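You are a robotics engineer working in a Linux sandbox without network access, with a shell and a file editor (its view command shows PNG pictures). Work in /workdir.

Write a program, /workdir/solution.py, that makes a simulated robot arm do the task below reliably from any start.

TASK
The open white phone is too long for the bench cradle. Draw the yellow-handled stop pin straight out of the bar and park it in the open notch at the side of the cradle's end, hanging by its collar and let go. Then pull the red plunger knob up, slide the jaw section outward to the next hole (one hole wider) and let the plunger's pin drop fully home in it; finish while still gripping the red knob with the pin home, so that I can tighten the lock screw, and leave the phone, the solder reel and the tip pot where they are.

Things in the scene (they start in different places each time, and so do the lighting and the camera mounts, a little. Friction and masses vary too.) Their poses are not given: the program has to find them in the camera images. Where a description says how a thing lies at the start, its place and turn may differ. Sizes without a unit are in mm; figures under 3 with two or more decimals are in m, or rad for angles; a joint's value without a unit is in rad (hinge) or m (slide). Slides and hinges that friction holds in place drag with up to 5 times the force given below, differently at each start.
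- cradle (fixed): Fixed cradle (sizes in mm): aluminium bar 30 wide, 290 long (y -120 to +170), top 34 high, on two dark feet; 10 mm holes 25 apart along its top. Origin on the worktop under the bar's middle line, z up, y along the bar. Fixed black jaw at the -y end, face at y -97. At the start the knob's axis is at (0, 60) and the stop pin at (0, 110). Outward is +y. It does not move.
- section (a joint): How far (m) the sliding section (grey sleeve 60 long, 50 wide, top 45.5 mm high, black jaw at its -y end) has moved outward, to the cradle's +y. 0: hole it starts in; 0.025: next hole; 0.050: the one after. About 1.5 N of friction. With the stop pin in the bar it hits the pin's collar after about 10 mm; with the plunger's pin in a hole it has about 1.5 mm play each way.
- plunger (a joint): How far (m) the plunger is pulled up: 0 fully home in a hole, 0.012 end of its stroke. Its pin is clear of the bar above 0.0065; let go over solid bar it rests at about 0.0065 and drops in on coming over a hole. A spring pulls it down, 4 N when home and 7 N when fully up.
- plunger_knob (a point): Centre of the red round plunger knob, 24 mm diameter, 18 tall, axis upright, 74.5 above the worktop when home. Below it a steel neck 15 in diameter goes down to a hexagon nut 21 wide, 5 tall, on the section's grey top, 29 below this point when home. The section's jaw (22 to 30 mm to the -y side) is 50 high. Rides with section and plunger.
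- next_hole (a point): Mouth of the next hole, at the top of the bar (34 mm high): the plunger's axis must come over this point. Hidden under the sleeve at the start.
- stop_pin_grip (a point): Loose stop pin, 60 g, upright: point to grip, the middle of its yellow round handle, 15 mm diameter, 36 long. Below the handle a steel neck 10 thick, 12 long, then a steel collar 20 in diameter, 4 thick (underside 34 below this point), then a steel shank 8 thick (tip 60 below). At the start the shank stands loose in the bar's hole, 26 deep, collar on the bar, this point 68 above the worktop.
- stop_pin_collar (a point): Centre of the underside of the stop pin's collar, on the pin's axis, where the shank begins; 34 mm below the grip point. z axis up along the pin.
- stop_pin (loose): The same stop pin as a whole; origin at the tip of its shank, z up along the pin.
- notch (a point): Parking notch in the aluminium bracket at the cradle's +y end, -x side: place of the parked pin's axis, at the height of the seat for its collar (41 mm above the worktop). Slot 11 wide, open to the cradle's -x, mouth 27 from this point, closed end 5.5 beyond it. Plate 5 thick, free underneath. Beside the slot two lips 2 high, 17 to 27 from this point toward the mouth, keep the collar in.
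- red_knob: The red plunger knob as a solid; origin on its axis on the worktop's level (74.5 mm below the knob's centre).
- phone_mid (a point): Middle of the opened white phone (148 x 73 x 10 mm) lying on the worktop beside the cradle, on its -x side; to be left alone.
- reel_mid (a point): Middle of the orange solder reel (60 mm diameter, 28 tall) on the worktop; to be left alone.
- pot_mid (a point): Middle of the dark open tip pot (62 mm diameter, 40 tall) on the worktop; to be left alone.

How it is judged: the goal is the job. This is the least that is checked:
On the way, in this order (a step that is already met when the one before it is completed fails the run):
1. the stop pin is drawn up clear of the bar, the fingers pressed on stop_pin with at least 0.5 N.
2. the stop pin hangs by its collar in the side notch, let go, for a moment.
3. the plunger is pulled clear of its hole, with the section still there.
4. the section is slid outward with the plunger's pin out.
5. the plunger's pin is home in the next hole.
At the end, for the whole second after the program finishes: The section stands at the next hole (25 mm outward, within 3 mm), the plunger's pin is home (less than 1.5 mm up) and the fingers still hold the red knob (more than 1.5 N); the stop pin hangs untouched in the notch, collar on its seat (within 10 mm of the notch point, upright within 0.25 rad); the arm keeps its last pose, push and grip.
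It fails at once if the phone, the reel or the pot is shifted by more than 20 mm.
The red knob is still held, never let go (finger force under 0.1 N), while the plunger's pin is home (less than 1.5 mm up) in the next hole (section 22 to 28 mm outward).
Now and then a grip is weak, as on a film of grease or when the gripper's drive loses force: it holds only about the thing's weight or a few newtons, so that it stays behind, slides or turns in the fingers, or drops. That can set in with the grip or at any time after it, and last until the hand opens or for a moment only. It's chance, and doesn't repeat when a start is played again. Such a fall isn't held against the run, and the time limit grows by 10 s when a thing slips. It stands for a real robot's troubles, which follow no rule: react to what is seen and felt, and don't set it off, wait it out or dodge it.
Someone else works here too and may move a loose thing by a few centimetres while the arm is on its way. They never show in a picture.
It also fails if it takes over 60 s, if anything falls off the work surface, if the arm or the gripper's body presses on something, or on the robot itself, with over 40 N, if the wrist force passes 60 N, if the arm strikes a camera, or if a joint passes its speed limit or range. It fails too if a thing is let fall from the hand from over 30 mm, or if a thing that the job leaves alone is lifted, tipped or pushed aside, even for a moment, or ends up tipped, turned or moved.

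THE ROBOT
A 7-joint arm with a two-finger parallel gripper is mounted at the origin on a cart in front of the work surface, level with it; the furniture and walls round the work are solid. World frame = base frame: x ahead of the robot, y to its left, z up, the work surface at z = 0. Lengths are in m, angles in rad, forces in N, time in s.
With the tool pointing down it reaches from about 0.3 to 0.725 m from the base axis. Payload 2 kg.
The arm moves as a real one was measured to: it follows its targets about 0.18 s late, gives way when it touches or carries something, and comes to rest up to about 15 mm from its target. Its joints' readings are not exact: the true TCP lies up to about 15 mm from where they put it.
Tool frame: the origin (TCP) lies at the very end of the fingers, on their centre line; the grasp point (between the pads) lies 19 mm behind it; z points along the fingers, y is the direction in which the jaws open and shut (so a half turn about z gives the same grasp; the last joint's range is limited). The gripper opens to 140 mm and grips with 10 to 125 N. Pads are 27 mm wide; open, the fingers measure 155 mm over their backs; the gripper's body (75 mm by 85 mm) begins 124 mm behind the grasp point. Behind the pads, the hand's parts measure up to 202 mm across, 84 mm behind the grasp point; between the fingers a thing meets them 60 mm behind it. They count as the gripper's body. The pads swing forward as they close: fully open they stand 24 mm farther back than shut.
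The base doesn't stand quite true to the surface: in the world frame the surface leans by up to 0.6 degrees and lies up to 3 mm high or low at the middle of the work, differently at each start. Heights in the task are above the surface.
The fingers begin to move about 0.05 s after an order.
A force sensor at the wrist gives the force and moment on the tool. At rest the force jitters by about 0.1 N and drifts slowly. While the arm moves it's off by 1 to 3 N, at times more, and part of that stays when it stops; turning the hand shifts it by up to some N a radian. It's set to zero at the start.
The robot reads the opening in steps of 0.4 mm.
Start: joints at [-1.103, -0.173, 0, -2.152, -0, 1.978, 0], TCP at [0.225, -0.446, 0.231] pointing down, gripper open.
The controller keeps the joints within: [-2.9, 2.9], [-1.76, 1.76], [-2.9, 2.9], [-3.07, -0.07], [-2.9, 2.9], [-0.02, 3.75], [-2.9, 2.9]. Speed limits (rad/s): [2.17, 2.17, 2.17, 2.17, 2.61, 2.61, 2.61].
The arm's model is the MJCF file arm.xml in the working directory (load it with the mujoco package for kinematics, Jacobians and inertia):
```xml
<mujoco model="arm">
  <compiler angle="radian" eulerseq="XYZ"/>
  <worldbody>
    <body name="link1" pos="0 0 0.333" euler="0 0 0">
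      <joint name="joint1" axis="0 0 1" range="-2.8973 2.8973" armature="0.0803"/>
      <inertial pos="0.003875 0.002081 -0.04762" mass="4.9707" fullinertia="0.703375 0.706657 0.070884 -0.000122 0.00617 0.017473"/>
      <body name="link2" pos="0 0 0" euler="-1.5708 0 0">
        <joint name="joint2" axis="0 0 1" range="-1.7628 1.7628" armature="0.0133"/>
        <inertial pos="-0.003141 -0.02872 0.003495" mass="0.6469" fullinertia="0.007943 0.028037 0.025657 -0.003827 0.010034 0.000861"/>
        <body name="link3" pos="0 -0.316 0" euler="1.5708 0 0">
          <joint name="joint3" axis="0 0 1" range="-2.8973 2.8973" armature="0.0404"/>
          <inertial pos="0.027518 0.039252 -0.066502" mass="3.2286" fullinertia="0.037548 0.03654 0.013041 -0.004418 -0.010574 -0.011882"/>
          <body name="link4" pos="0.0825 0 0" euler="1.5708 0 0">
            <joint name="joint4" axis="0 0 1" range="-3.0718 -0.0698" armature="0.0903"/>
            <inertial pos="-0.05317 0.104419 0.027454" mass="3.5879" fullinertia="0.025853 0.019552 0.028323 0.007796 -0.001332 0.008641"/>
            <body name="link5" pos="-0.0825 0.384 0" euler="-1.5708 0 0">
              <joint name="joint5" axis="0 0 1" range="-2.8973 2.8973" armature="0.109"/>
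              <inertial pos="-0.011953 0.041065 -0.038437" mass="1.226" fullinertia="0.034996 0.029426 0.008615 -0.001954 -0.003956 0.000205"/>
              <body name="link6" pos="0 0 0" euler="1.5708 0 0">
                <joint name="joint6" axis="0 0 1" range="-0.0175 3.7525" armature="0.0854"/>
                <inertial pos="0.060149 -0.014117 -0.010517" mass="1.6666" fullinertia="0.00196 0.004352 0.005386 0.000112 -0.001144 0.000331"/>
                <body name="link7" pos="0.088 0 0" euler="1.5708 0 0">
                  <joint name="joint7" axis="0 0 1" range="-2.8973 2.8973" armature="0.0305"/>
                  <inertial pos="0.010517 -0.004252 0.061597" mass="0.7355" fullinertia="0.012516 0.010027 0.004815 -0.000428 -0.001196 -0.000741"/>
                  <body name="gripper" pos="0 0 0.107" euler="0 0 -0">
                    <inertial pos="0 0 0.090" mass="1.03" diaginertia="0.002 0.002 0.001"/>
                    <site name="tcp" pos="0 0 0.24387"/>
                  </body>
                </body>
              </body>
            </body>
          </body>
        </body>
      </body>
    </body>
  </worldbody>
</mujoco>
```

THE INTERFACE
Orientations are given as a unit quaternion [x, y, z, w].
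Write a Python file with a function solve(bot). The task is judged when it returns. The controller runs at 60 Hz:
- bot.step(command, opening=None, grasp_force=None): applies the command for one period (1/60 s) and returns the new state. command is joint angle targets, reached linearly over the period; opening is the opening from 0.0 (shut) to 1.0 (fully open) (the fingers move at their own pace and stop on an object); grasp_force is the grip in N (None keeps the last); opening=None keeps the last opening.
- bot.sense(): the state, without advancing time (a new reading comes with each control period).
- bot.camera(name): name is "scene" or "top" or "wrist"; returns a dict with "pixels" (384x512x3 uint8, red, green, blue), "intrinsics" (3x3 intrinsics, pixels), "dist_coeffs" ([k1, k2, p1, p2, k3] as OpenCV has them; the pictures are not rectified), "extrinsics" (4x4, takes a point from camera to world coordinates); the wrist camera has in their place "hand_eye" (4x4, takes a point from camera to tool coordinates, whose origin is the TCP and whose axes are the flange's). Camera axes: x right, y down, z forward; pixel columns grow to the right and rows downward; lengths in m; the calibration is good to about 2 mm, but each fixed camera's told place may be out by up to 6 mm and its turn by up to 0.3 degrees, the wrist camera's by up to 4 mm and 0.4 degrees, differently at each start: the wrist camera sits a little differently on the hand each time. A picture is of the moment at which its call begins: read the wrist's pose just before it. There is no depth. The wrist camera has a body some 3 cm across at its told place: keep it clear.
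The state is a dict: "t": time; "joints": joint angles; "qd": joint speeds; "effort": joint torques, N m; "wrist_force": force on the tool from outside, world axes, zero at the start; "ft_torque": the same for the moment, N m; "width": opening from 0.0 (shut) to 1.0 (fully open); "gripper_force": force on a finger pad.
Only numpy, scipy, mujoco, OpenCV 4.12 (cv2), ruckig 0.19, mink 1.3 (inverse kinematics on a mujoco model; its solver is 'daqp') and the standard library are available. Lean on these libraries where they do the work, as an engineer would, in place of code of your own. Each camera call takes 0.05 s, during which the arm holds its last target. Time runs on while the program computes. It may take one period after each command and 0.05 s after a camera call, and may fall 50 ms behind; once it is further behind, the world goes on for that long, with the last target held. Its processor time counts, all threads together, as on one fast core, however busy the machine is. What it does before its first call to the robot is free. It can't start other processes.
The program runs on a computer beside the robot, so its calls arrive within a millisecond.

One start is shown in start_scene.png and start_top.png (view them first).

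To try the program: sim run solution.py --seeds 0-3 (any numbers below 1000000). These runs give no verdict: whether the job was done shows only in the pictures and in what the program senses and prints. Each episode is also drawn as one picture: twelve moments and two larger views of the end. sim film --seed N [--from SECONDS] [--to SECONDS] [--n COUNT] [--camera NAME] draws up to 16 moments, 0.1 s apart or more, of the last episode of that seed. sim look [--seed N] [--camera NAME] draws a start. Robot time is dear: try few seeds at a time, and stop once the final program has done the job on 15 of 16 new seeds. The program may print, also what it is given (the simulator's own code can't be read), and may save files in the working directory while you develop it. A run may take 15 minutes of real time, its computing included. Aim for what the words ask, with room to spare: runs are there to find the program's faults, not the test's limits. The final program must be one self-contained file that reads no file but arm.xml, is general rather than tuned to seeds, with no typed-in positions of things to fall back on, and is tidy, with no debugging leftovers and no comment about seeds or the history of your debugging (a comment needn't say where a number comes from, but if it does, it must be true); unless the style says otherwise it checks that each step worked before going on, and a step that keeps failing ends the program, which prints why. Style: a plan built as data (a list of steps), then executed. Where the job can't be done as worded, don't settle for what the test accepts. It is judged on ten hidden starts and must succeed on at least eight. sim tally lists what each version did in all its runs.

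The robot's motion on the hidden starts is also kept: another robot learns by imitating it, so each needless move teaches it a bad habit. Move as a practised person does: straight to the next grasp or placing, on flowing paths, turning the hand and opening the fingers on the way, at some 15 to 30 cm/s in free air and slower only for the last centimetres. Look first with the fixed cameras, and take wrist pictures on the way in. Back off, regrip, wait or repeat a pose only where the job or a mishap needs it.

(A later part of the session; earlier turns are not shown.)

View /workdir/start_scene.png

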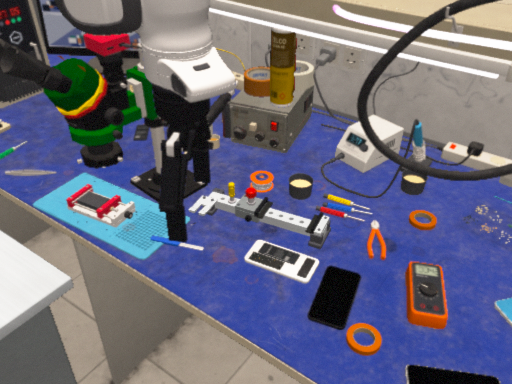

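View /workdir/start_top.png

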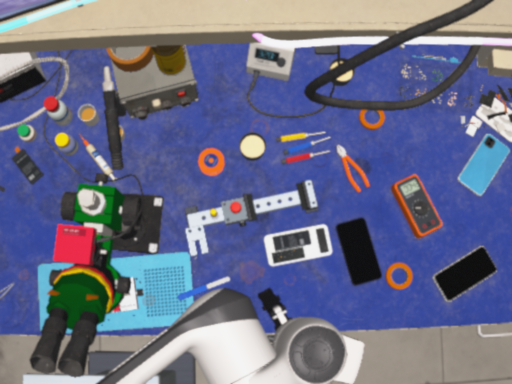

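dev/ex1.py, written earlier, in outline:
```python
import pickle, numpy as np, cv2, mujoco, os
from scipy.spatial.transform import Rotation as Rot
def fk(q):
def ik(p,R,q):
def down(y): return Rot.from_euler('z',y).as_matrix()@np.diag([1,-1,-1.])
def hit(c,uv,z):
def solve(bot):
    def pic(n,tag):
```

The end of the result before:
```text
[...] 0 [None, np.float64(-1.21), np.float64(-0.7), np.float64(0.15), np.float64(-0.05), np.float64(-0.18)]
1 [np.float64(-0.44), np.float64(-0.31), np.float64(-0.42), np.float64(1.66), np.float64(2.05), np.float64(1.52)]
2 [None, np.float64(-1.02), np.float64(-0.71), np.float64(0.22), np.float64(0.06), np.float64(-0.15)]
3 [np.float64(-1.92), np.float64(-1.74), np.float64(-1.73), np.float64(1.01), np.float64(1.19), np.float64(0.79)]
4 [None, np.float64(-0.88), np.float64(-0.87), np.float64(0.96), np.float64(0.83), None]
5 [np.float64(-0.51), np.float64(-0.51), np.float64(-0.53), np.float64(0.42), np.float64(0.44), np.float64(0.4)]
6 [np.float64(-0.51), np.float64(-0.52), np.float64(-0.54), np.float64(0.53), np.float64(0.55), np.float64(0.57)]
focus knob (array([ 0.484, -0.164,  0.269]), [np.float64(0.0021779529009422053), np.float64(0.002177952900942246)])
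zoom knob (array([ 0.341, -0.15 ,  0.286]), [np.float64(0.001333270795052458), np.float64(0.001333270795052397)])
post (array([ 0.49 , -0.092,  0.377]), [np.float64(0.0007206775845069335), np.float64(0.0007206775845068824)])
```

```bash
cd /workdir; cat >> dev/idn.py <<'E'
print('redcam',tri(ray(g('top','start'),(340/4,134+425/4)),ray(g('scene','f'),(203/2,(808-768)/2))))
c=g('top','f');im=cv2.resize(c['pixels'],None,fx=3,fy=3,interpolation=cv2.INTER_CUBIC)
def proj(c,P):
    T=np.linalg.inv(c['extrinsics']);return cv2.projectPoints(np.float64(P),cv2.Rodrigues(T[:3,:3])[0],T[:3,3],np.array(c['intrinsics']),np.array(c['dist_coeffs']))[0][:,0]
fk(c['s']['joints']);w=dd.xpos[5];ax=dd.xmat[5].reshape(3,3)[:,1];print(w,ax)
for p in proj(c,[w+ax*a for a in np.arange(0,.141,.02)]): cv2.circle(im,tuple((p*3+1).astype(int)),3,(255,0,0),-1)
cv2.imwrite('dev/a.png',im[...,::-1])
E
python3 dev/idn.py | tail -2; sim film --seed 0 --from 14.3 --to 14.6 --n 1 --camera top; time sim look --seed 10 --camera top
```

View /workdir/dev/a.png

```text
redcam (array([ 0.404, -0.086,  0.423]), [np.float64(4.226194685280974e-05), np.float64(4.226194685259862e-05)])
[ 0.366 -0.4    0.6  ] [ 0.719  0.695 -0.   ]
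picture: /workdir/pics/part_0_0.png
picture: /workdir/pics/look_1.png

real	0m2.432s
user	0m0.023s
sys	0m0.000s
```

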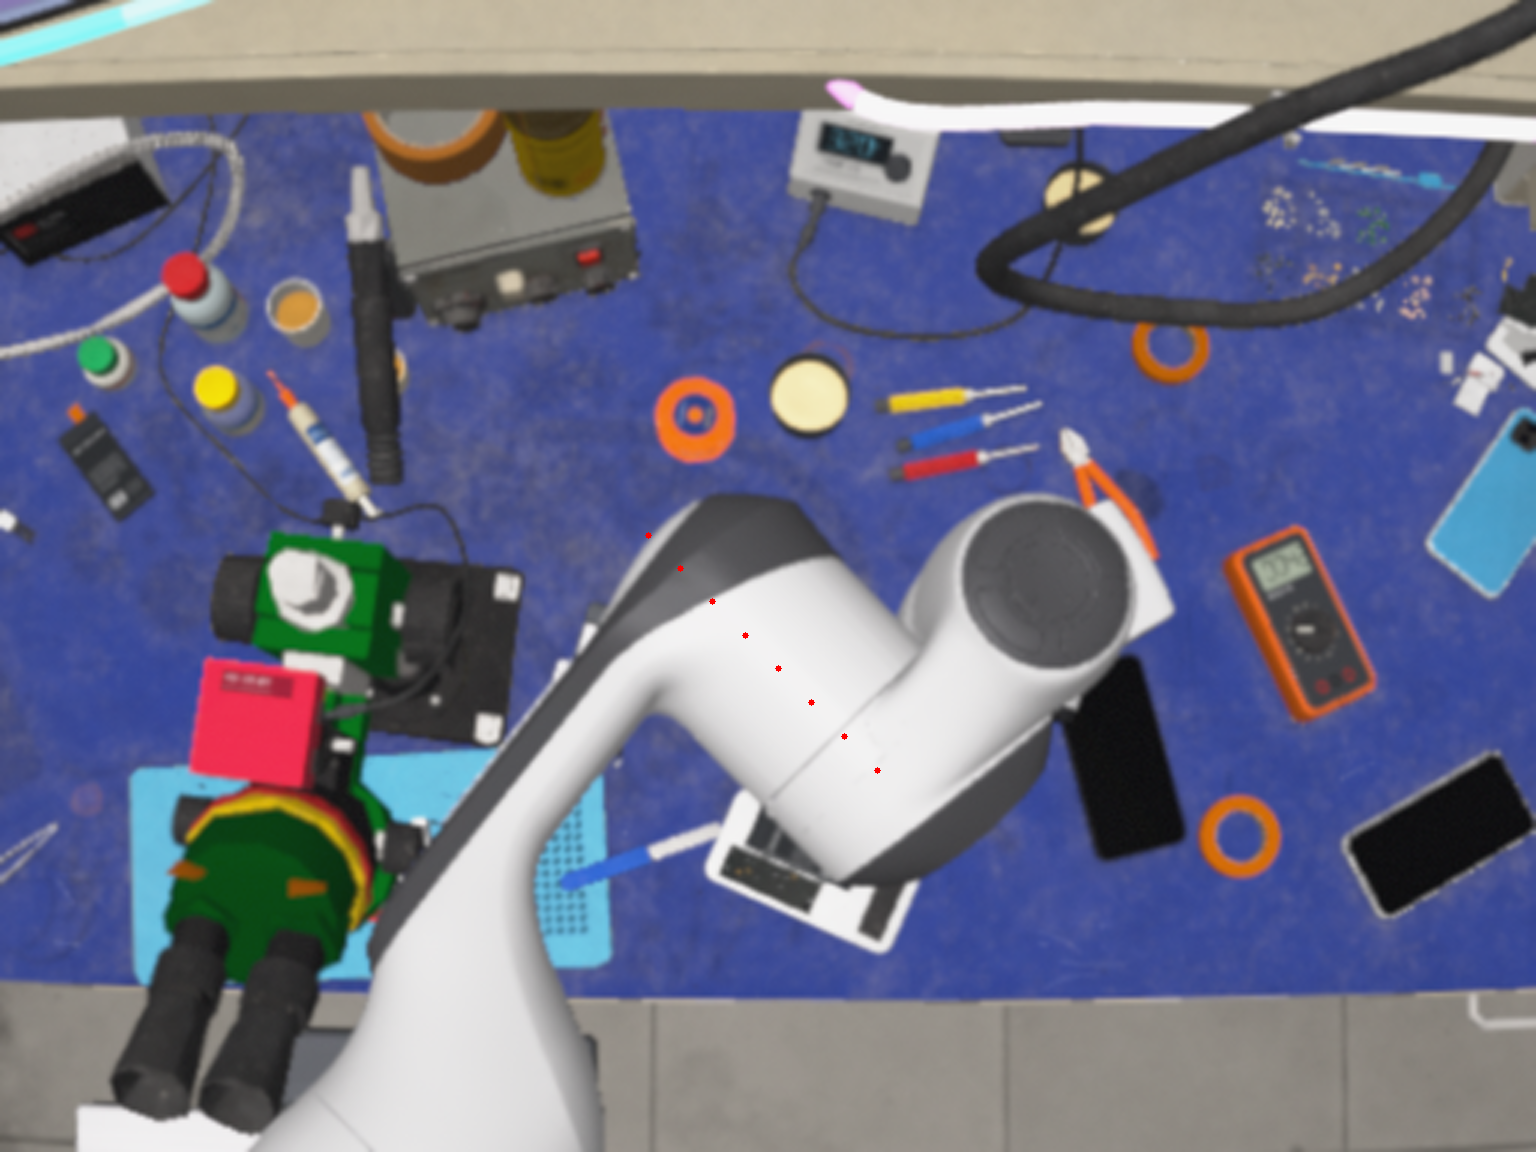

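```bash
cd /workdir; cat > dev/idn2.py <<'E'
import sys; sys.path.insert(0,'dev')
from ex1 import *
np.set_printoptions(precision=3,suppress=True,linewidth=200)
log,pics=pickle.load(open('dev/ex1_471.pkl','rb'))
C=np.array([q for q,s in log]);Q=np.array([s['joints'] for q,s in log]);V=np.array([s['qd'] for q,s in log]);E=np.array([s['effort'] for q,s in log]);t=np.array([s['t'] for q,s in log])
for off in (0,.1,.15):
  G=[];Js=[];MA=[];Ac=np.gradient(V,t,axis=0)
  for q,v,a in zip(Q,V,Ac):
    dd.qpos[:]=q;dd.qvel[:]=v;mujoco.mj_forward(m,dd);G.append(dd.qfrc_bias.copy());J=np.zeros((6,7)); mujoco.mj_jac(m,dd,J[:3],J[3:],dd.xpos[8]+off*dd.xmat[8].reshape(3,3)[:,2],8);Js.append(J)
    r=np.zeros(7);mujoco.mj_mulM(m,dd,r,a);MA.append(r)
  G=np.array(G);Y=E-G
  for dl in range(1,5):
    A=[];b=[]
    for i in range(10,len(Q)):
        e=C[i-dl]-Q[i];J=Js[i];v=V[i];P=J[:3].T@J[:3];W=J[3:].T@J[3:]
        A.append(np.c_[np.diag(e),P@e,W@e,-np.diag(v),-P@v,-W@v,np.eye(7)]);b.append(Y[i])
    A=np.vstack(A);b=np.hstack(b);x=np.linalg.lstsq(A,b,rcond=None)[0];r=(A@x-b).reshape(-1,7)
    print(off,dl,r.std(0));print('  K',x[:9],'\n  D',x[9:18],'b',x[18:])
R=Y-np.array(MA)
for j in range(7):
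    k=abs(V[:,j])>.01;A=np.c_[np.sign(V[k,j]),V[k,j],np.ones(k.sum()),Ac[k,j]];x=np.linalg.lstsq(A,R[k,j],rcond=None)[0];print(j,x,(A@x-R[k,j]).std(), np.percentile(R[abs(V[:,j])<.002,j],[1,99]))
E
python3 dev/idn2.py
```

```text
0 1 [0.161 0.153 0.144 0.257 0.072 0.07  0.067]
  K [ 24.774  25.792  14.052  25.358  35.282  20.479  10.398 307.155  13.465] 
  D [ 4.973  5.245  3.626  6.337  4.422  2.688  1.562 38.383  2.55 ] b [-0.27   0.363 -0.219 -0.122 -0.022 -0.006  0.124]
0 2 [0.106 0.109 0.101 0.159 0.056 0.057 0.051]
  K [ 29.571  27.361  28.08   26.235  35.198  22.012  10.202 344.026  14.45 ] 
  D [ 5.535  5.695  5.377  6.502  4.127  2.655  1.523 38.518  2.387] b [-0.231  0.337 -0.188 -0.077 -0.005 -0.015  0.137]
0 3 [0.065 0.078 0.068 0.074 0.046 0.048 0.042]
  K [ 34.158  28.867  45.794  26.017  35.265  23.609   9.92  382.421  15.169] 
  D [ 5.775  6.067  6.917  6.313  3.805  2.579  1.442 37.932  2.15 ] b [-0.188  0.306 -0.15  -0.038  0.01  -0.023  0.146]
0 4 [0.09  0.089 0.084 0.103 0.045 0.047 0.046]
  K [ 38.03   30.189  65.759  24.615  35.539  25.214   9.632 420.015  15.538] 
  D [ 5.592  6.311  7.884  5.772  3.459  2.452  1.329 36.372  1.851] b [-0.141  0.273 -0.107 -0.007  0.022 -0.03   0.15 ]
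0.1 1 [0.188 0.156 0.194 0.303 0.128 0.098 0.075]
  K [ 51.907  36.185  36.316  23.256  31.63   25.757  11.662 262.83   11.688] 
  D [ 9.226  6.64   6.77   6.01   3.617  3.659  1.628 32.341  2.386] b [-0.135  0.406 -0.14  -0.198 -0.031 -0.071  0.113]
0.1 2 [0.149 0.117 0.177 0.217 0.115 0.104 0.059]
  K [ 60.422  38.786  49.178  23.941  31.489  28.151  11.694 294.997  12.386] 
  D [ 9.923  7.04   8.09   6.192  3.469  3.713  1.583 32.544  2.23 ] b [-0.077  0.384 -0.099 -0.161 -0.012 -0.089  0.124]
0.1 3 [0.126 0.096 0.178 0.147 0.103 0.115 0.049]
  K [ 69.295  41.358  64.374  23.636  31.507  30.584  11.636 327.976  12.85 ] 
  D [10.297  7.342  9.145  6.056  3.311  3.693  1.491 32.003  2.015] b [-0.013  0.358 -0.052 -0.129  0.005 -0.106  0.131]
0.1 4 [0.143 0.116 0.203 0.143 0.093 0.129 0.047]
  K [ 77.876  43.72   80.384  22.3    31.75   32.919  11.551 359.399  13.019] 
  D [10.211  7.492  9.636  5.609  3.139  3.577  1.36  30.472  1.754] b [ 0.053  0.331 -0.003 -0.106  0.021 -0.121  0.134]
0.15 1 [0.2   0.172 0.241 0.34  0.151 0.123 0.079]
  K [ 68.018  40.018  55.342  23.906  29.849  26.414  12.445 231.1    10.393] 
  D [11.612  7.16   9.248  6.119  3.167  3.809  1.674 27.985  2.223] b [-0.079  0.442 -0.117 -0.234 -0.041 -0.089  0.104]
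0.15 2 [0.169 0.142 0.237 0.264 0.14  0.132 0.065]
  K [ 78.427  42.896  69.216  24.75   29.617  28.886  12.607 258.846  10.908] 
  D [12.331  7.51  10.408  6.32   3.039  3.876  1.627 28.084  2.069] b [-0.015  0.423 -0.074 -0.201 -0.023 -0.109  0.114]
0.15 3 [0.156 0.134 0.249 0.207 0.129 0.145 0.055]
  K [ 89.295  45.701  84.807  24.669  29.541  31.365  12.679 286.918  11.206] 
  D [12.695  7.744 11.223  6.215  2.904  3.859  1.529 27.489  1.866] b [ 0.054  0.402 -0.027 -0.174 -0.006 -0.128  0.12 ]
0.15 4 [0.175 0.157 0.277 0.198 0.118 0.16  0.053]
  K [ 99.852  48.216 100.387  23.627  29.693  33.691  12.713 313.136  11.242] 
  D [12.552  7.804 11.406  5.807  2.756  3.737  1.387 25.988  1.626] b [ 0.124  0.381  0.022 -0.155  0.01  -0.144  0.123]
0 [ 0.587 -0.369 -0.576 -0.192] 0.3773587584104757 [-1.328  0.422]
1 [ 1.068 -0.506  0.633  0.162] 0.30465517273914955 [-0.725  1.735]
2 [ 0.607 -1.129 -0.404 -0.128] 0.2860883966157206 [-1.166  0.427]
3 [ 1.302  0.239 -0.472 -0.172] 0.45721156138921615 [-3.235  1.004]
4 [ 0.951 -0.991  0.03  -0.023] 0.10747334898519523 [-0.927  1.119]
5 [ 0.447  0.071 -0.052  0.011] 0.05297705666689081 [-0.524  0.452]
6 [ 0.542 -0.01   0.015  0.016] 0.05054241822046022 [-0.592  0.183]
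```

```bash
cd /workdir; cat > dev/rect.py <<'E'
import sys; sys.path.insert(0,'dev')
from ex1 import *
from scipy.optimize import least_squares
np.set_printoptions(precision=3,suppress=True,linewidth=200)
log,pics=pickle.load(open('dev/ex1_471.pkl','rb'))
g=lambda n,t:[c for c in pics if c['name']==n and c['tag']==t][0]
c=g('wrist','k');p,R=fk(c['s']['joints']);T=np.eye(4);T[:3,:3]=R;T[:3,3]=p;T=T@np.array(c['hand_eye'])
uv=(np.array([[1191,1181],[1249,1180],[1309,1179],[1367,1178],[1653,1173]])-[1024,768]-.5)/2
P=np.array([[0,y,34] for y in(-65,-40,-15,10,135)])/1e3
def proj(x,P):
    W=Rot.from_euler('z',x[3]).apply(P)+x[:3];Ti=np.linalg.inv(T);C=W@Ti[:3,:3].T+Ti[:3,3];n=C[:,:2]/C[:,2:];n=n*(1+c['dist_coeffs'][0]*(n**2).sum(1,keepdims=True));K=np.array(c['intrinsics']);return n*K[0,0]+K[:2,2]
r=least_squares(lambda x:(proj(x,P)-uv).ravel(),[.45,-.38,0,-.27]);print(r.x,r.fun)
out=[]
for z,(y0,y1),(x0,x1) in((34,(-135,185),(-45,45)),(41,(-135,185),(-90,0)),(45.5,(-135,185),(-45,45))):
    s=6;Y,X=np.meshgrid(np.arange(y0*s,y1*s)/s,np.arange(x0*s,x1*s)/s)
    u=proj(r.x,np.c_[X.ravel(),Y.ravel(),X.ravel()*0+z]/1e3).reshape(*X.shape,2).astype('f4')
    im=cv2.remap(c['pixels'],u,None,cv2.INTER_CUBIC)
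    for y in range(-130,185,10):
        cv2.putText(im,str(y),((y-y0)*s-10,12),0,.4,(255,255,0))
        for x in range(-90,45,10):
            cv2.circle(im,((y-y0)*s,(x-x0)*s),1,(0,255,0),-1);cv2.putText(im,str(x),(0,(x-x0)*s),0,.4,(255,255,0))
    out.append(im)
cv2.imwrite('dev/a.png',np.vstack(out)[...,::-1])
E
python3 dev/rect.py
```

View /workdir/dev/a.png

```text
[ 0.453 -0.397  0.008 -0.287] [ 0.31   0.006  0.481 -0.01  -0.494 -0.018 -0.587 -0.021  0.284  0.043]
```

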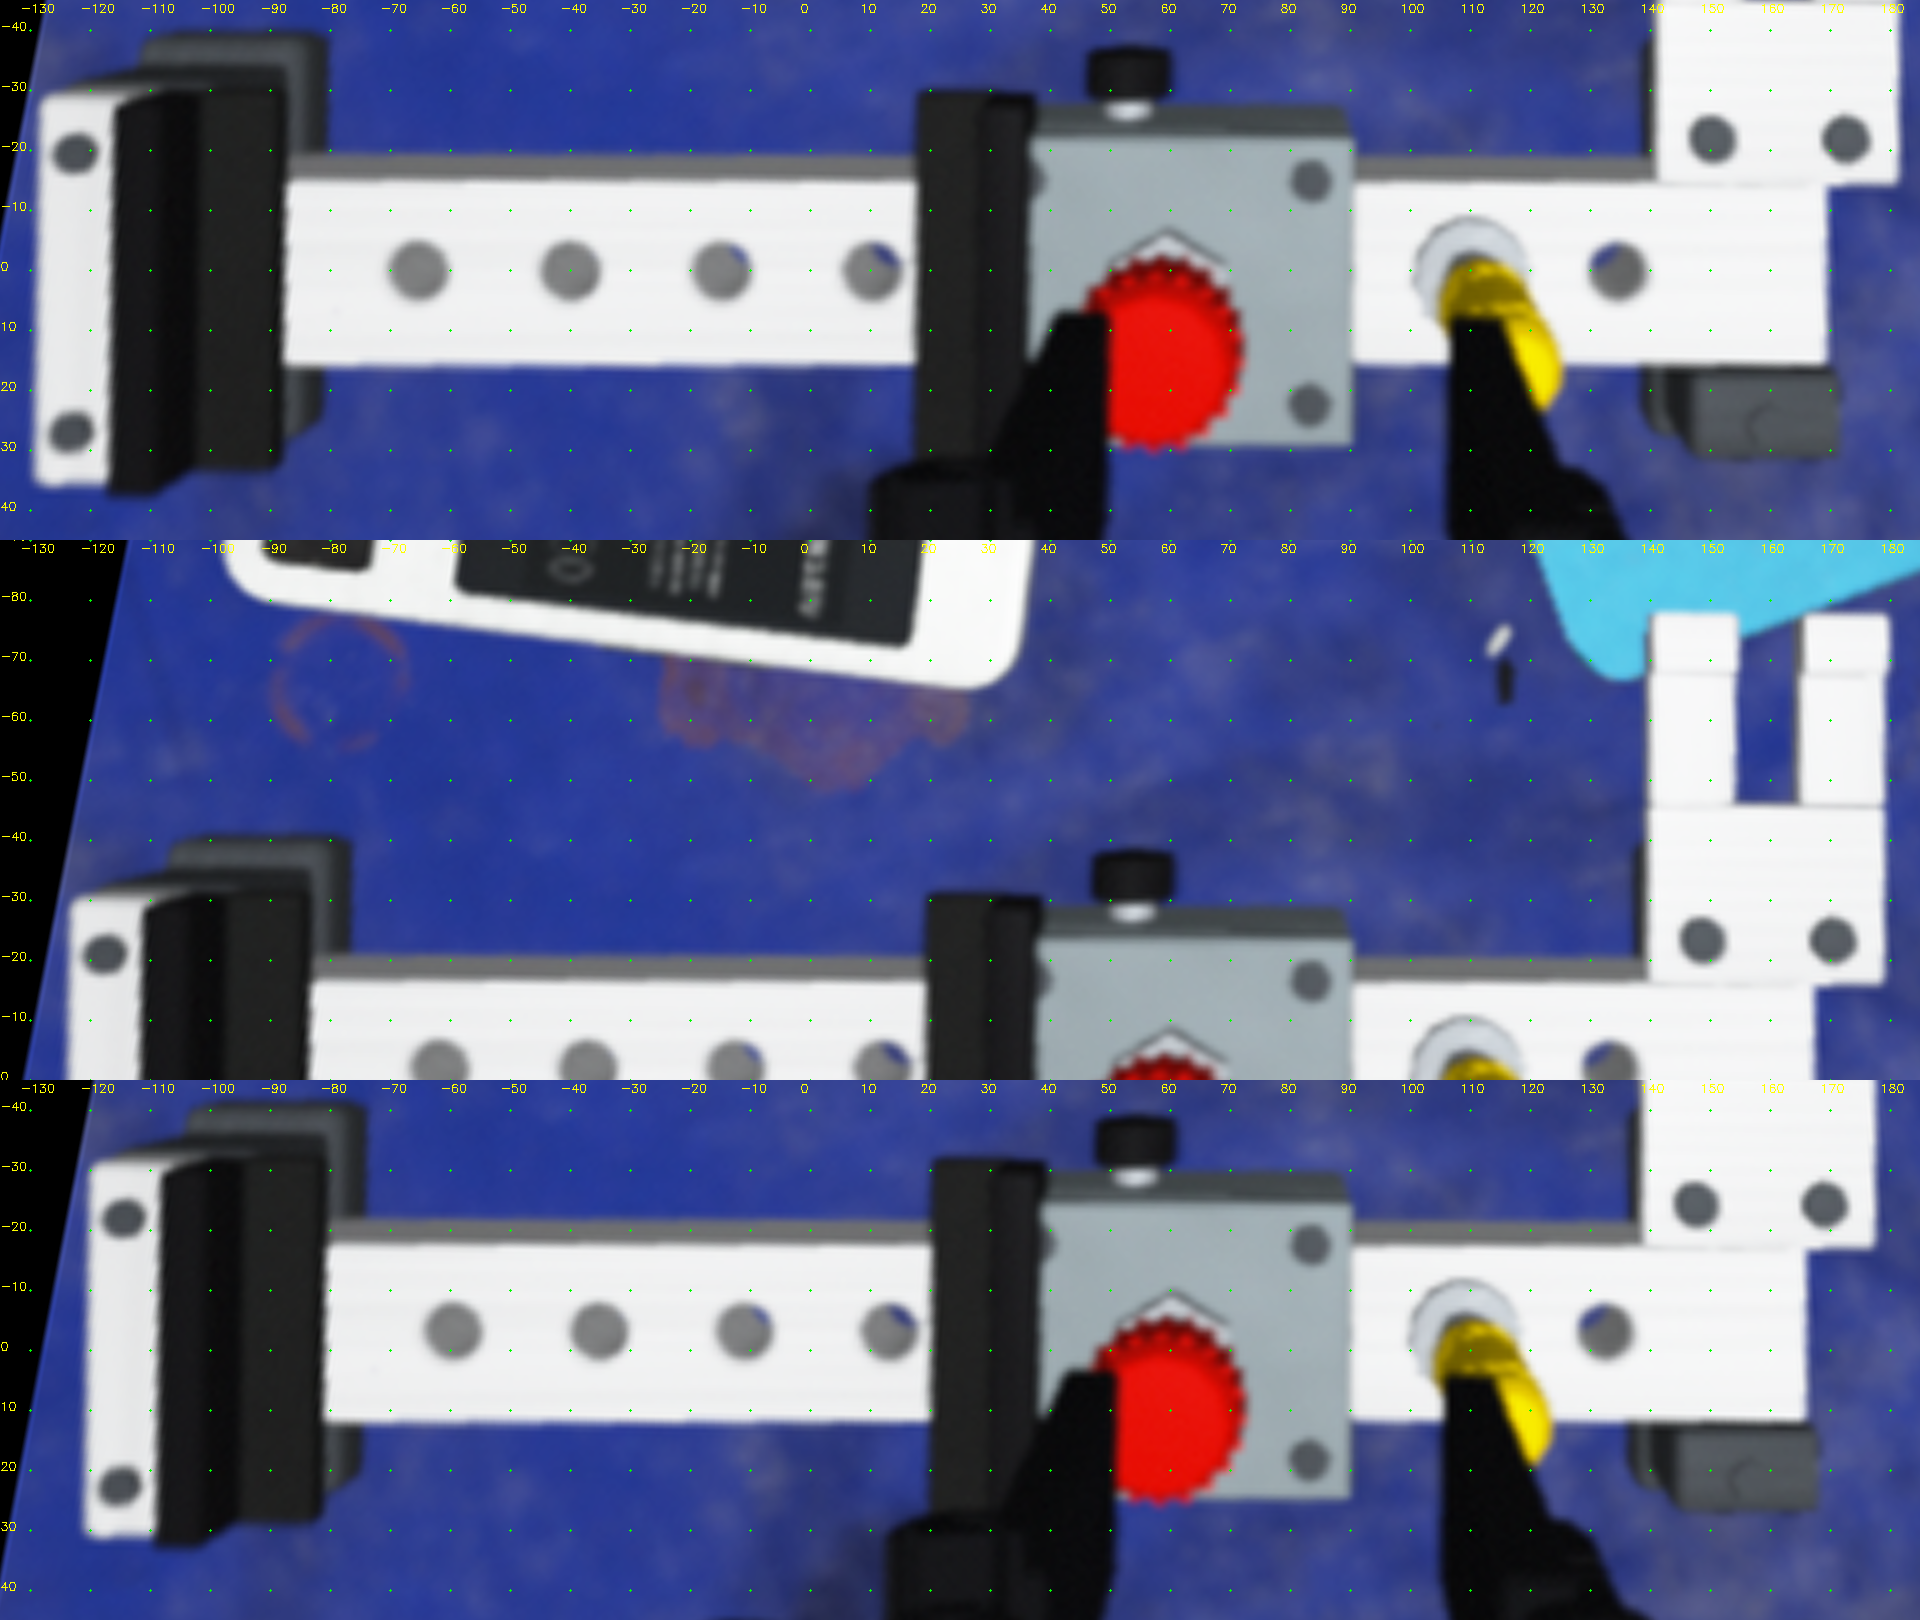

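```bash
cd /workdir; cat > dev/clear.py <<'E'
import sys; sys.path.insert(0,'dev')
from ex1 import *
np.set_printoptions(precision=3,suppress=True,linewidth=200)
boxes={'cam':((.37,-.122,0),(.44,-.05,.425)),'focus':((.455,-.166,.24),(.515,-.1,.3)),'head':((.24,-.152,.1),(.38,-.03,.39)),'cable':((.41,-.17,.3),(.5,-.12,.41))}
q0=np.array([-1.103,-.173,0,-2.152,0,1.978,0]);p0,R0=fk(q0)
for n in((.44,-.2),(.49,-.2),(.39,-.21),(.55,-.21)):
  for lean in(0,15,20,25):
   for yaw in (-.3,.3):
    R=Rot.from_euler('z',yaw).as_matrix()@Rot.from_euler('x',lean,degrees=True).as_matrix()@down(-np.pi/2)
    p=np.r_[n,.075]+R[:,2]*.015;q=q0
    for u in np.linspace(0,1,30): q=ik(p0+u*(p-p0),Rot.from_rotvec(u*Rot.from_matrix(R@R0.T).as_rotvec()).as_matrix()@R0,q)
    fk(q);w=dd.xpos[5];A=dd.xmat[5].reshape(3,3)
    S=[(w+A@[0,.085,0],.05),(w+A@[0,.085,-.08],.035),(w+A@[0,.06,-.15],.04),(w+A@[0,0,-.24],.06),(w,.055),(p+R@[-.076,0,-.2235],.02),(p-R[:,2]*.27,.048),(p-R[:,2]*.19,.043)]
    print(n,lean,yaw,q,{k:round(min(np.linalg.norm(c-np.clip(c,*b))-r for c,r in S)*1e3) for k,b in boxes.items()})
E
python3 dev/clear.py
cat > dev/plant.py <<'E'
import numpy as np, mujoco, collections
class Plant:
    def __init__(s,q,F=(.5,1.05,.5,1.35,.88,.46,.54),b=(-.3,.3,-.2,-.4,0,0,0),delay=.047):
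        s.m=m=mujoco.MjModel.from_xml_path('arm.xml');m.opt.timestep=1/600;m.opt.gravity[:]=0;m.dof_frictionloss[:]=F;m.dof_solimp[:,:2]=.9999;m.dof_solref[:]=[.004,1]
        s.d=mujoco.MjData(m);s.d.qpos[:]=q;s.b=np.array(b);s.c=np.array(q,float);s.buf=collections.deque([s.c]*int(delay*600));mujoco.mj_forward(m,s.d);s.f=np.zeros(3)
    def step(s,c,opening=None,grasp_force=None):
        c=np.array(c);d=s.d
        for k in range(10):
            s.buf.append(s.c+(c-s.c)*(k+1)/10);u=s.buf.popleft();J=np.zeros((6,7));mujoco.mj_jacBody(s.m,d,J[:3],J[3:],8)
            K=np.diag([40,30,50,25,35,25,10])+J.T@np.diag([400]*3+[15]*3)@J;D=np.diag([5,6,6,6,3.7,2.5,1.4])+J.T@np.diag([37]*3+[2]*3)@J
            d.qfrc_applied[:]=K@(u-d.qpos)-D@d.qvel-s.b+d.qfrc_bias;mujoco.mj_step(s.m,d)
        s.c=c;return s.sense()
    def camera(s,n):
        for i in range(3): s.step(s.c)
    def sense(s): return dict(t=s.d.time,joints=s.d.qpos+np.random.randn(7)*1e-5,qd=s.d.qvel+np.random.randn(7)*5e-4,wrist_force=np.zeros(3),ft_torque=np.zeros(3),width=1.,gripper_force=0.)
if __name__=='__main__':
    import pickle
    np.set_printoptions(precision=2,suppress=True,linewidth=200)
    log,_=pickle.load(open('dev/ex1_471.pkl','rb'));P=Plant(log[0][1]['joints']);E=[]
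    for q,s in log:
        while P.d.time<s['t']-1.5/60:P.step(P.c)
        E.append(P.step(q)['joints']-s['joints'])
    print(np.mean(E,0)*1e3,np.std(E,0)*1e3)
E
python3 dev/plant.py
```

```text
(0.44, -0.2) 0 -0.3 [-0.882  0.001  0.455 -2.432 -0.001  2.433  1.445] {'cam': -50, 'focus': -20, 'head': -31, 'cable': -18}
(0.44, -0.2) 0 0.3 [-0.834  0.001  0.407 -2.432 -0.001  2.433  0.845] {'cam': -50, 'focus': -6, 'head': -31, 'cable': -18}
(0.44, -0.2) 15 -0.3 [-0.869  0.06   0.311 -2.362  0.324  2.324  1.078] {'cam': -7, 'focus': -2, 'head': 2, 'cable': -30}
(0.44, -0.2) 15 0.3 [-0.829  0.162  0.306 -2.206  0.155  2.163  0.65 ] {'cam': -5, 'focus': 6, 'head': 28, 'cable': -29}
(0.44, -0.2) 20 -0.3 [-0.88   0.093  0.276 -2.328  0.405  2.268  0.982] {'cam': 23, 'focus': 17, 'head': 19, 'cable': -17}
(0.44, -0.2) 20 0.3 [-0.835  0.227  0.284 -2.123  0.188  2.068  0.608] {'cam': 26, 'focus': 17, 'head': 49, 'cable': -16}
(0.44, -0.2) 25 -0.3 [-0.895  0.132  0.245 -2.29   0.473  2.204  0.897] {'cam': 54, 'focus': 36, 'head': 42, 'cable': 10}
(0.44, -0.2) 25 0.3 [-0.843  0.296  0.265 -2.037  0.215  1.973  0.575] {'cam': 58, 'focus': 33, 'head': 73, 'cable': 8}
(0.49, -0.2) 0 -0.3 [-0.815  0.133  0.429 -2.274 -0.081  2.393  1.541] {'cam': -50, 'focus': -20, 'head': -16, 'cable': -51}
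(0.49, -0.2) 0 0.3 [-0.786  0.131  0.4   -2.274 -0.075  2.393  0.937] {'cam': -50, 'focus': -20, 'head': -16, 'cable': -52}
(0.49, -0.2) 15 -0.3 [-0.826  0.175  0.32  -2.219  0.274  2.31   1.168] {'cam': -6, 'focus': -5, 'head': 24, 'cable': -31}
(0.49, -0.2) 15 0.3 [-0.787  0.282  0.316 -2.046  0.117  2.126  0.725] {'cam': 16, 'focus': -5, 'head': 55, 'cable': -29}
(0.49, -0.2) 20 -0.3 [-0.84   0.203  0.292 -2.188  0.366  2.259  1.068] {'cam': 24, 'focus': 14, 'head': 44, 'cable': -18}
(0.49, -0.2) 20 0.3 [-0.794  0.344  0.297 -1.96   0.158  2.031  0.68 ] {'cam': 43, 'focus': 14, 'head': 81, 'cable': -15}
(0.49, -0.2) 25 -0.3 [-0.857  0.237  0.267 -2.153  0.444  2.2    0.98 ] {'cam': 54, 'focus': 32, 'head': 62, 'cable': 8}
(0.49, -0.2) 25 0.3 [-0.802  0.412  0.28  -1.869  0.192  1.933  0.645] {'cam': 62, 'focus': 32, 'head': 94, 'cable': 11}
(0.39, -0.21) 0 -0.3 [-0.931 -0.119  0.443 -2.564  0.08   2.455  1.318] {'cam': -40, 'focus': 23, 'head': -31, 'cable': -3}
(0.39, -0.21) 0 0.3 [-0.87  -0.116  0.381 -2.564  0.068  2.455  0.727] {'cam': -39, 'focus': 35, 'head': -31, 'cable': -3}
(0.39, -0.21) 15 -0.3 [-0.912 -0.037  0.278 -2.474  0.354  2.318  0.978] {'cam': 3, 'focus': 44, 'head': -3, 'cable': -8}
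(0.39, -0.21) 15 0.3 [-0.87   0.061  0.276 -2.333  0.179  2.179  0.56 ] {'cam': 3, 'focus': 55, 'head': 3, 'cable': -29}
(0.39, -0.21) 20 -0.3 [-0.922  0.003  0.238 -2.434  0.421  2.256  0.889] {'cam': 35, 'focus': 58, 'head': 19, 'cable': 5}
(0.39, -0.21) 20 0.3 [-0.878  0.13   0.253 -2.25   0.202  2.085  0.524] {'cam': 33, 'focus': 58, 'head': 27, 'cable': -10}
(0.39, -0.21) 25 -0.3 [-0.937  0.05   0.205 -2.39   0.477  2.189  0.81 ] {'cam': 66, 'focus': 74, 'head': 46, 'cable': 29}
(0.39, -0.21) 25 0.3 [-0.886  0.202  0.234 -2.164  0.222  1.991  0.494] {'cam': 62, 'focus': 66, 'head': 55, 'cable': 17}
(0.55, -0.21) 0 -0.3 [-0.723  0.294  0.372 -2.052 -0.145  2.322  1.604] {'cam': -3, 'focus': 13, 'head': 39, 'cable': -38}
(0.55, -0.21) 0 0.3 [-0.717  0.293  0.366 -2.052 -0.142  2.322  1.003] {'cam': -2, 'focus': -7, 'head': 39, 'cable': -38}
(0.55, -0.21) 15 -0.3 [-0.769  0.328  0.305 -2.006  0.209  2.263  1.255] {'cam': 30, 'focus': 28, 'head': 62, 'cable': -31}
(0.55, -0.21) 15 0.3 [-0.734  0.444  0.309 -1.806  0.069  2.053  0.792] {'cam': 42, 'focus': 19, 'head': 93, 'cable': -5}
(0.55, -0.21) 20 -0.3 [-0.79   0.353  0.288 -1.978  0.306  2.218  1.158] {'cam': 48, 'focus': 36, 'head': 77, 'cable': -10}
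(0.55, -0.21) 20 0.3 [-0.742  0.509  0.295 -1.71   0.116  1.953  0.749] {'cam': 63, 'focus': 36, 'head': 96, 'cable': 19}
(0.55, -0.21) 25 -0.3 [-0.811  0.384  0.271 -1.946  0.391  2.166  1.072] {'cam': 69, 'focus': 49, 'head': 95, 'cable': 17}
(0.55, -0.21) 25 0.3 [-0.75   0.58   0.282 -1.607  0.156  1.85   0.716] {'cam': 79, 'focus': 54, 'head': 102, 'cable': 43}
[-0.12  0.63  0.02  1.34  1.24 -1.21 -5.67] [2.76 2.1  0.78 4.32 1.14 3.69 2.09]
```

```bash
cd /workdir; cat > dev/motion.py <<'E'
from collections import deque
import mink, mujoco, numpy as np, ruckig
from scipy.spatial.transform import Rotation
MM=1e-3
DT=1/60
def pose(p=(0, 0, 0), rotation=None):
    T = np.eye(4)
    T[:3, 3] = p
    if rotation is not None:
        T[:3, :3] = rotation
    return T
def turn(rotvec):
    return Rotation.from_rotvec(rotvec).as_matrix()
def turn_between(a, b):
    return Rotation.from_matrix(b[:3, :3] @ a[:3, :3].T).as_rotvec()
def blend(a, b, share):
    return pose(a[:3, 3] + share * (b[:3, 3] - a[:3, 3]), turn(share * turn_between(a, b)) @ a[:3, :3])

class Servo:
    JOINT_STIFFNESS = np.diag([40., 30, 50, 25, 35, 25, 10])
    JOINT_DAMPING = np.diag([5, 6, 6, 6, 3.7, 2.5, 1.4])
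    FLANGE_STIFFNESS = np.diag([400.] * 3 + [15.] * 3)
    FLANGE_DAMPING = np.diag([37.] * 3 + [2.] * 3)
    FRICTION = np.array([0.5, 1.05, 0.5, 1.35, 0.88, 0.46, 0.54])
    DELAY = 0.05
    GAIN=1.;KI=3.;KB=3.;E0=1e-3;FF=.8;DL=2e-4

    def __init__(self, bot):
        self.bot = bot
        self.model = mujoco.MjModel.from_xml_path("arm.xml")
        self.data = mujoco.MjData(self.model)
        self.ik = mink.Configuration(self.model)
        self.task = mink.FrameTask("tcp", "site", position_cost=1.0, orientation_cost=0.3)
        self.limits = [mink.ConfigurationLimit(self.model, min_distance_from_limits=0.08),
                       mink.VelocityLimit(self.model, {f"joint{i}": 1.6 for i in range(1, 8)})]
        self.state = bot.sense()
        self.ik.update(np.array(self.state["joints"]))
        self.history = deque([(self.state["t"], self.ik.q)], maxlen=8)
        self.speed = np.zeros(7)
        self.sliding = np.zeros(7)
        self.trim = np.zeros(7)

    def tcp(self):
        self.data.qpos[:] = self.state["joints"]
        mujoco.mj_forward(self.model, self.data)
        site = self.data.site("tcp")
        return pose(site.xpos, site.xmat.reshape(3, 3))

    def follow(self, target, when, load=np.zeros(3), opening=None, grip=None):
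        before_time, before = self.history[-1]
        dt = when - before_time
        self.task.set_target(mink.SE3.from_matrix(target))
        for _ in range(2):
            self.ik.integrate_inplace(mink.solve_ik(self.ik, [self.task], dt/2, "daqp", damping=1e-5, limits=self.limits), dt/2)
        goal = self.ik.q
        speed = (goal - before) / dt
        accel = np.clip((speed - self.speed) / dt, -6, 6)
        self.speed = speed
        self.history.append((when, goal))
        times, goals = zip(*self.history)
        due = np.array([np.interp(self.state["t"] - self.DELAY, times, g) for g in np.transpose(goals)])
        error = due - self.state["joints"]

        self.tcp()
        flange, tip = np.zeros((6, 7)), np.zeros((3, 7))
        mujoco.mj_jacBody(self.model, self.data, flange[:3], flange[3:], self.model.body("gripper").id)
        mujoco.mj_jacSite(self.model, self.data, tip, None, self.model.site("tcp").id)
        stiffness = self.JOINT_STIFFNESS + flange.T @ self.FLANGE_STIFFNESS @ flange
        damping = self.JOINT_DAMPING + flange.T @ self.FLANGE_DAMPING @ flange
        inertial = np.zeros(7)
        mujoco.mj_mulM(self.model, self.data, inertial, accel)

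        self.sliding = np.clip(self.sliding + (goal - before) / self.DL + self.KB*DT*np.clip(error/self.E0,-1,1), -1, 1)
        self.trim = np.clip(self.trim + self.KI * DT * stiffness @ np.clip(error, -0.004, 0.004), -3*self.FRICTION-1, 3*self.FRICTION+1)
        torque = inertial + damping @ speed + self.FF * self.FRICTION * self.sliding + self.trim - tip.T @ load
        command = goal + self.GAIN * np.clip(error, -0.05, 0.05) + np.linalg.solve(stiffness, torque)
        low, high = self.model.jnt_range.T
        self.state = self.bot.step(np.clip(command, low + 0.02, high - 0.02), opening, grip)

class Stroke:
    def __init__(self, start, shift, twist, speed, accel=0.9):
        self.start, self.shift, self.twist = start, shift, twist
        length, angle = max(np.linalg.norm(shift), 1e-5), max(np.linalg.norm(twist), 1e-4)
        job = ruckig.InputParameter(1)
        job.target_position = [1.0]
        job.max_velocity = [min(speed / length, 1.2 / angle)]
        job.max_acceleration = [min(accel / length, 3.0 / angle)]
        job.max_jerk = [5 * job.max_acceleration[0]]
        self.path = ruckig.Trajectory(1)
        ruckig.Ruckig(1).calculate(job, self.path)
        self.end = start + self.path.duration

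    def apply(self, T, now):
        share = self.path.at_time(min(now - self.start, self.path.duration))[0][0]
        return pose(T[:3, 3] + share * self.shift, turn(share * self.twist) @ T[:3, :3])
E
cat > dev/tune.py <<'E'
import sys,time; sys.path.insert(0,'dev')
from motion import *
from plant import Plant
from multiprocessing import Pool
np.set_printoptions(precision=2,suppress=True,linewidth=200)
R=turn([np.radians(25),0,0])@turn([0,0,-np.pi/2])@np.diag([1,-1,-1.])
def run(kw,seed,verbose=False):
    rg=np.random.default_rng(seed)
    P=Plant([-1.103,-.173,0,-2.152,0,1.978,0],Servo.FRICTION*rg.uniform(.6,1.5,7),rg.uniform(-.7,.7,7)*Servo.FRICTION,delay=rg.uniform(.035,.065))
    S=Servo(P);S.__dict__.update(kw);T=S.tcp();out=[];H=[]
    for p,v,h in(((.5,-.3,.13),.3,0),((.5,-.3,.06),.1,.4),((.5,-.3,.105),.08,0),((.45,-.25,.105),.15,.2),((.451,-.2515,.105),.02,.3),((.451,-.2515,.067),.04,.4),((.451,-.2515,.11),.15,0),((.5,-.35,.11),.2,0),((.5,-.35,.065),.1,1.5)):
        st=Stroke(S.state['t'],p-T[:3,3],turn_between(T,R),v);E=[]
        while S.state['t']<st.end+h:
            w=S.state['t']+DT;X=st.apply(T,w);H.append(X[:3,3]);S.follow(X,w);E.append((S.tcp()[:3,3]-H[max(0,len(H)-4)])*1e3)
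        T=pose(p,R);E=np.linalg.norm(E,axis=1);out.append((E.max(),E[-1]))
    return np.array(out)
def ev(kw):
    o=np.array([run(kw,s) for s in range(5)]);return kw,o.mean(0).T
if __name__=='__main__':
  import itertools
  K=[dict(GAIN=g,KI=ki,KB=kb,FF=ff,DL=dl) for g,ki,kb,ff,dl in itertools.product((.6,1.2),(3,7),(0,6),(.6,.9),(3e-4,1.5e-3))]
  with Pool(4) as p:
    for kw,o in sorted(p.map(ev,K),key=lambda r:r[1][:,1:].mean()): print(kw,o[0],o[1])
E
time OMP_NUM_THREADS=1 python3 dev/tune.py
```

```text
{'GAIN': 1.2, 'KI': 3, 'KB': 6, 'FF': 0.9, 'DL': 0.0003} [2.38 2.47 2.34 2.29 2.32 1.9  2.74 3.86 3.61] [1.35 1.79 0.89 0.91 1.29 0.56 1.62 3.05 1.19]
{'GAIN': 1.2, 'KI': 3, 'KB': 6, 'FF': 0.9, 'DL': 0.0015} [2.68 2.57 2.53 2.48 2.34 2.28 2.97 4.07 3.81] [1.41 1.99 1.   1.03 1.15 0.97 1.91 2.98 1.31]
{'GAIN': 1.2, 'KI': 3, 'KB': 6, 'FF': 0.6, 'DL': 0.0003} [3.15 3.19 2.82 2.68 1.44 1.75 3.58 4.72 4.01] [1.77 1.53 1.13 1.18 0.92 0.62 1.56 3.75 0.75]
{'GAIN': 1.2, 'KI': 3, 'KB': 6, 'FF': 0.6, 'DL': 0.0015} [3.26 3.08 2.77 2.73 1.55 1.83 3.52 4.92 4.  ] [1.81 1.53 1.16 1.18 0.97 0.67 1.68 3.75 0.78]
{'GAIN': 1.2, 'KI': 3, 'KB': 0, 'FF': 0.9, 'DL': 0.0003} [2.38 2.44 3.68 3.14 2.51 2.13 2.99 4.3  3.68] [1.35 1.53 2.02 0.93 1.64 0.46 1.53 3.11 1.1 ]
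{'GAIN': 0.6, 'KI': 3, 'KB': 6, 'FF': 0.9, 'DL': 0.0003} [2.86 2.99 2.53 2.89 2.74 2.29 3.1  4.15 3.29] [1.32 1.67 1.4  1.63 1.84 0.57 1.67 2.61 2.25]
{'GAIN': 1.2, 'KI': 3, 'KB': 0, 'FF': 0.6, 'DL': 0.0003} [3.15 3.23 3.05 2.82 1.56 1.83 3.62 4.99 4.28] [1.77 1.59 1.27 1.28 0.94 0.68 1.62 4.02 1.28]
{'GAIN': 0.6, 'KI': 3, 'KB': 6, 'FF': 0.9, 'DL': 0.0015} [3.08 3.19 2.56 3.02 2.65 2.58 3.39 4.43 3.36] [1.32 1.61 1.18 1.71 1.65 0.74 1.88 2.69 2.02]
{'GAIN': 1.2, 'KI': 3, 'KB': 0, 'FF': 0.6, 'DL': 0.0015} [3.27 3.27 3.2  2.97 1.84 2.06 4.01 5.17 4.12] [1.81 1.56 1.52 1.33 1.04 0.77 1.86 3.84 1.34]
{'GAIN': 1.2, 'KI': 7, 'KB': 6, 'FF': 0.6, 'DL': 0.0003} [3.77 4.41 3.16 2.78 1.9  2.07 3.32 4.87 5.01] [2.93 2.48 1.31 0.75 0.82 0.93 2.26 3.55 1.38]
{'GAIN': 1.2, 'KI': 3, 'KB': 0, 'FF': 0.9, 'DL': 0.0015} [2.69 2.57 4.34 3.68 2.79 2.77 4.18 4.73 3.82] [1.41 1.76 1.46 1.14 2.13 0.55 2.02 2.76 1.24]
{'GAIN': 0.6, 'KI': 3, 'KB': 0, 'FF': 0.9, 'DL': 0.0003} [2.86 3.01 3.65 3.12 3.   2.59 3.58 4.38 3.72] [1.32 1.77 1.93 1.58 2.16 0.65 2.5  3.29 1.57]
{'GAIN': 1.2, 'KI': 7, 'KB': 0, 'FF': 0.6, 'DL': 0.0003} [3.77 4.43 3.38 3.17 2.13 2.45 3.43 5.35 5.23] [2.93 1.89 1.31 0.94 1.19 1.27 1.43 3.4  1.79]
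{'GAIN': 0.6, 'KI': 3, 'KB': 6, 'FF': 0.6, 'DL': 0.0003} [3.7  3.91 3.77 3.18 2.14 1.95 4.33 5.12 4.48] [1.79 1.9  1.66 2.1  1.42 0.62 2.23 3.89 1.29]
{'GAIN': 1.2, 'KI': 7, 'KB': 6, 'FF': 0.6, 'DL': 0.0015} [3.97 4.48 3.48 3.14 1.99 2.19 3.25 4.93 5.24] [3.11 2.6  1.76 1.13 1.12 1.34 2.44 3.36 1.57]
{'GAIN': 1.2, 'KI': 7, 'KB': 6, 'FF': 0.9, 'DL': 0.0003} [3.17 4.11 2.86 3.13 2.72 2.39 3.1  4.84 5.14] [2.62 1.85 1.23 0.75 1.72 1.85 2.38 4.33 1.75]
{'GAIN': 0.6, 'KI': 3, 'KB': 6, 'FF': 0.6, 'DL': 0.0015} [3.79 3.92 3.71 3.2  2.16 1.99 4.32 5.21 4.5 ] [1.8  1.89 1.77 2.08 1.22 0.66 2.42 3.93 1.28]
{'GAIN': 1.2, 'KI': 7, 'KB': 0, 'FF': 0.6, 'DL': 0.0015} [3.97 4.48 4.07 3.63 2.29 2.68 4.19 5.36 5.17] [3.11 1.89 1.76 1.22 1.66 1.25 1.94 3.29 1.7 ]
{'GAIN': 0.6, 'KI': 3, 'KB': 0, 'FF': 0.9, 'DL': 0.0015} [3.09 3.14 4.18 3.38 3.02 2.99 4.57 5.31 3.67] [1.31 2.   1.82 1.63 2.5  0.72 3.27 3.13 1.75]
{'GAIN': 0.6, 'KI': 7, 'KB': 6, 'FF': 0.6, 'DL': 0.0003} [3.86 5.   4.02 3.17 2.32 2.74 4.04 5.09 5.13] [2.31 2.1  1.94 1.46 1.83 0.7  2.17 3.5  1.98]
{'GAIN': 0.6, 'KI': 7, 'KB': 6, 'FF': 0.9, 'DL': 0.0003} [3.29 3.68 3.21 4.34 3.8  2.71 2.94 5.6  4.74] [2.06 2.13 2.07 1.92 2.62 0.92 1.62 3.5  1.42]
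{'GAIN': 0.6, 'KI': 3, 'KB': 0, 'FF': 0.6, 'DL': 0.0015} [3.8  3.91 4.   3.43 2.37 2.42 4.73 5.49 4.82] [1.8  1.91 1.77 2.23 1.52 0.69 2.86 4.2  1.9 ]
{'GAIN': 0.6, 'KI': 3, 'KB': 0, 'FF': 0.6, 'DL': 0.0003} [3.7  3.9  3.81 3.22 2.21 2.19 4.42 5.78 5.35] [1.79 1.9  1.59 2.15 1.48 0.86 2.89 4.75 1.87]
{'GAIN': 1.2, 'KI': 7, 'KB': 6, 'FF': 0.9, 'DL': 0.0015} [3.65 4.24 3.26 3.03 2.74 2.97 3.91 5.12 5.35] [2.96 2.01 1.48 1.06 1.88 2.54 3.02 4.29 1.69]
{'GAIN': 0.6, 'KI': 7, 'KB': 6, 'FF': 0.6, 'DL': 0.0015} [3.98 5.23 4.11 3.25 2.33 2.93 3.84 5.52 5.13] [2.41 2.14 1.84 1.53 1.85 0.76 2.58 3.5  2.2 ]
{'GAIN': 1.2, 'KI': 7, 'KB': 0, 'FF': 0.9, 'DL': 0.0003} [3.17 4.06 4.99 4.8  2.96 2.79 4.13 5.5  5.79] [2.62 0.97 2.49 0.9  2.49 1.19 1.62 3.45 0.83]
{'GAIN': 0.6, 'KI': 7, 'KB': 6, 'FF': 0.9, 'DL': 0.0015} [3.42 4.   3.63 4.74 3.61 2.73 2.94 5.56 4.68] [2.11 2.23 2.06 1.87 2.41 1.32 1.81 3.67 1.84]
{'GAIN': 1.2, 'KI': 7, 'KB': 0, 'FF': 0.9, 'DL': 0.0015} [3.67 4.06 5.38 4.88 3.46 2.99 5.18 4.99 5.3 ] [2.97 1.09 1.46 0.93 2.71 0.75 1.78 3.4  0.71]
{'GAIN': 0.6, 'KI': 7, 'KB': 0, 'FF': 0.6, 'DL': 0.0003} [3.86 5.05 4.33 3.5  2.36 2.79 4.34 5.38 5.2 ] [2.31 2.18 2.31 1.55 1.84 0.54 2.65 3.43 2.37]
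{'GAIN': 0.6, 'KI': 7, 'KB': 0, 'FF': 0.9, 'DL': 0.0003} [3.29 3.78 6.02 4.6  3.56 3.04 3.86 5.53 4.53] [2.06 1.49 3.01 1.58 2.68 0.66 2.19 2.82 1.32]
{'GAIN': 0.6, 'KI': 7, 'KB': 0, 'FF': 0.6, 'DL': 0.0015} [3.99 5.16 4.85 3.56 2.63 2.9  4.82 5.58 5.19] [2.41 2.54 2.25 1.65 2.14 0.77 3.64 3.35 2.26]
{'GAIN': 0.6, 'KI': 7, 'KB': 0, 'FF': 0.9, 'DL': 0.0015} [3.42 3.98 5.99 4.56 3.84 3.45 5.46 5.55 4.53] [2.1  1.71 2.15 1.64 3.09 0.95 3.48 3.42 1.54]

real	0m14.306s
user	0m55.187s
sys	0m0.096s
```

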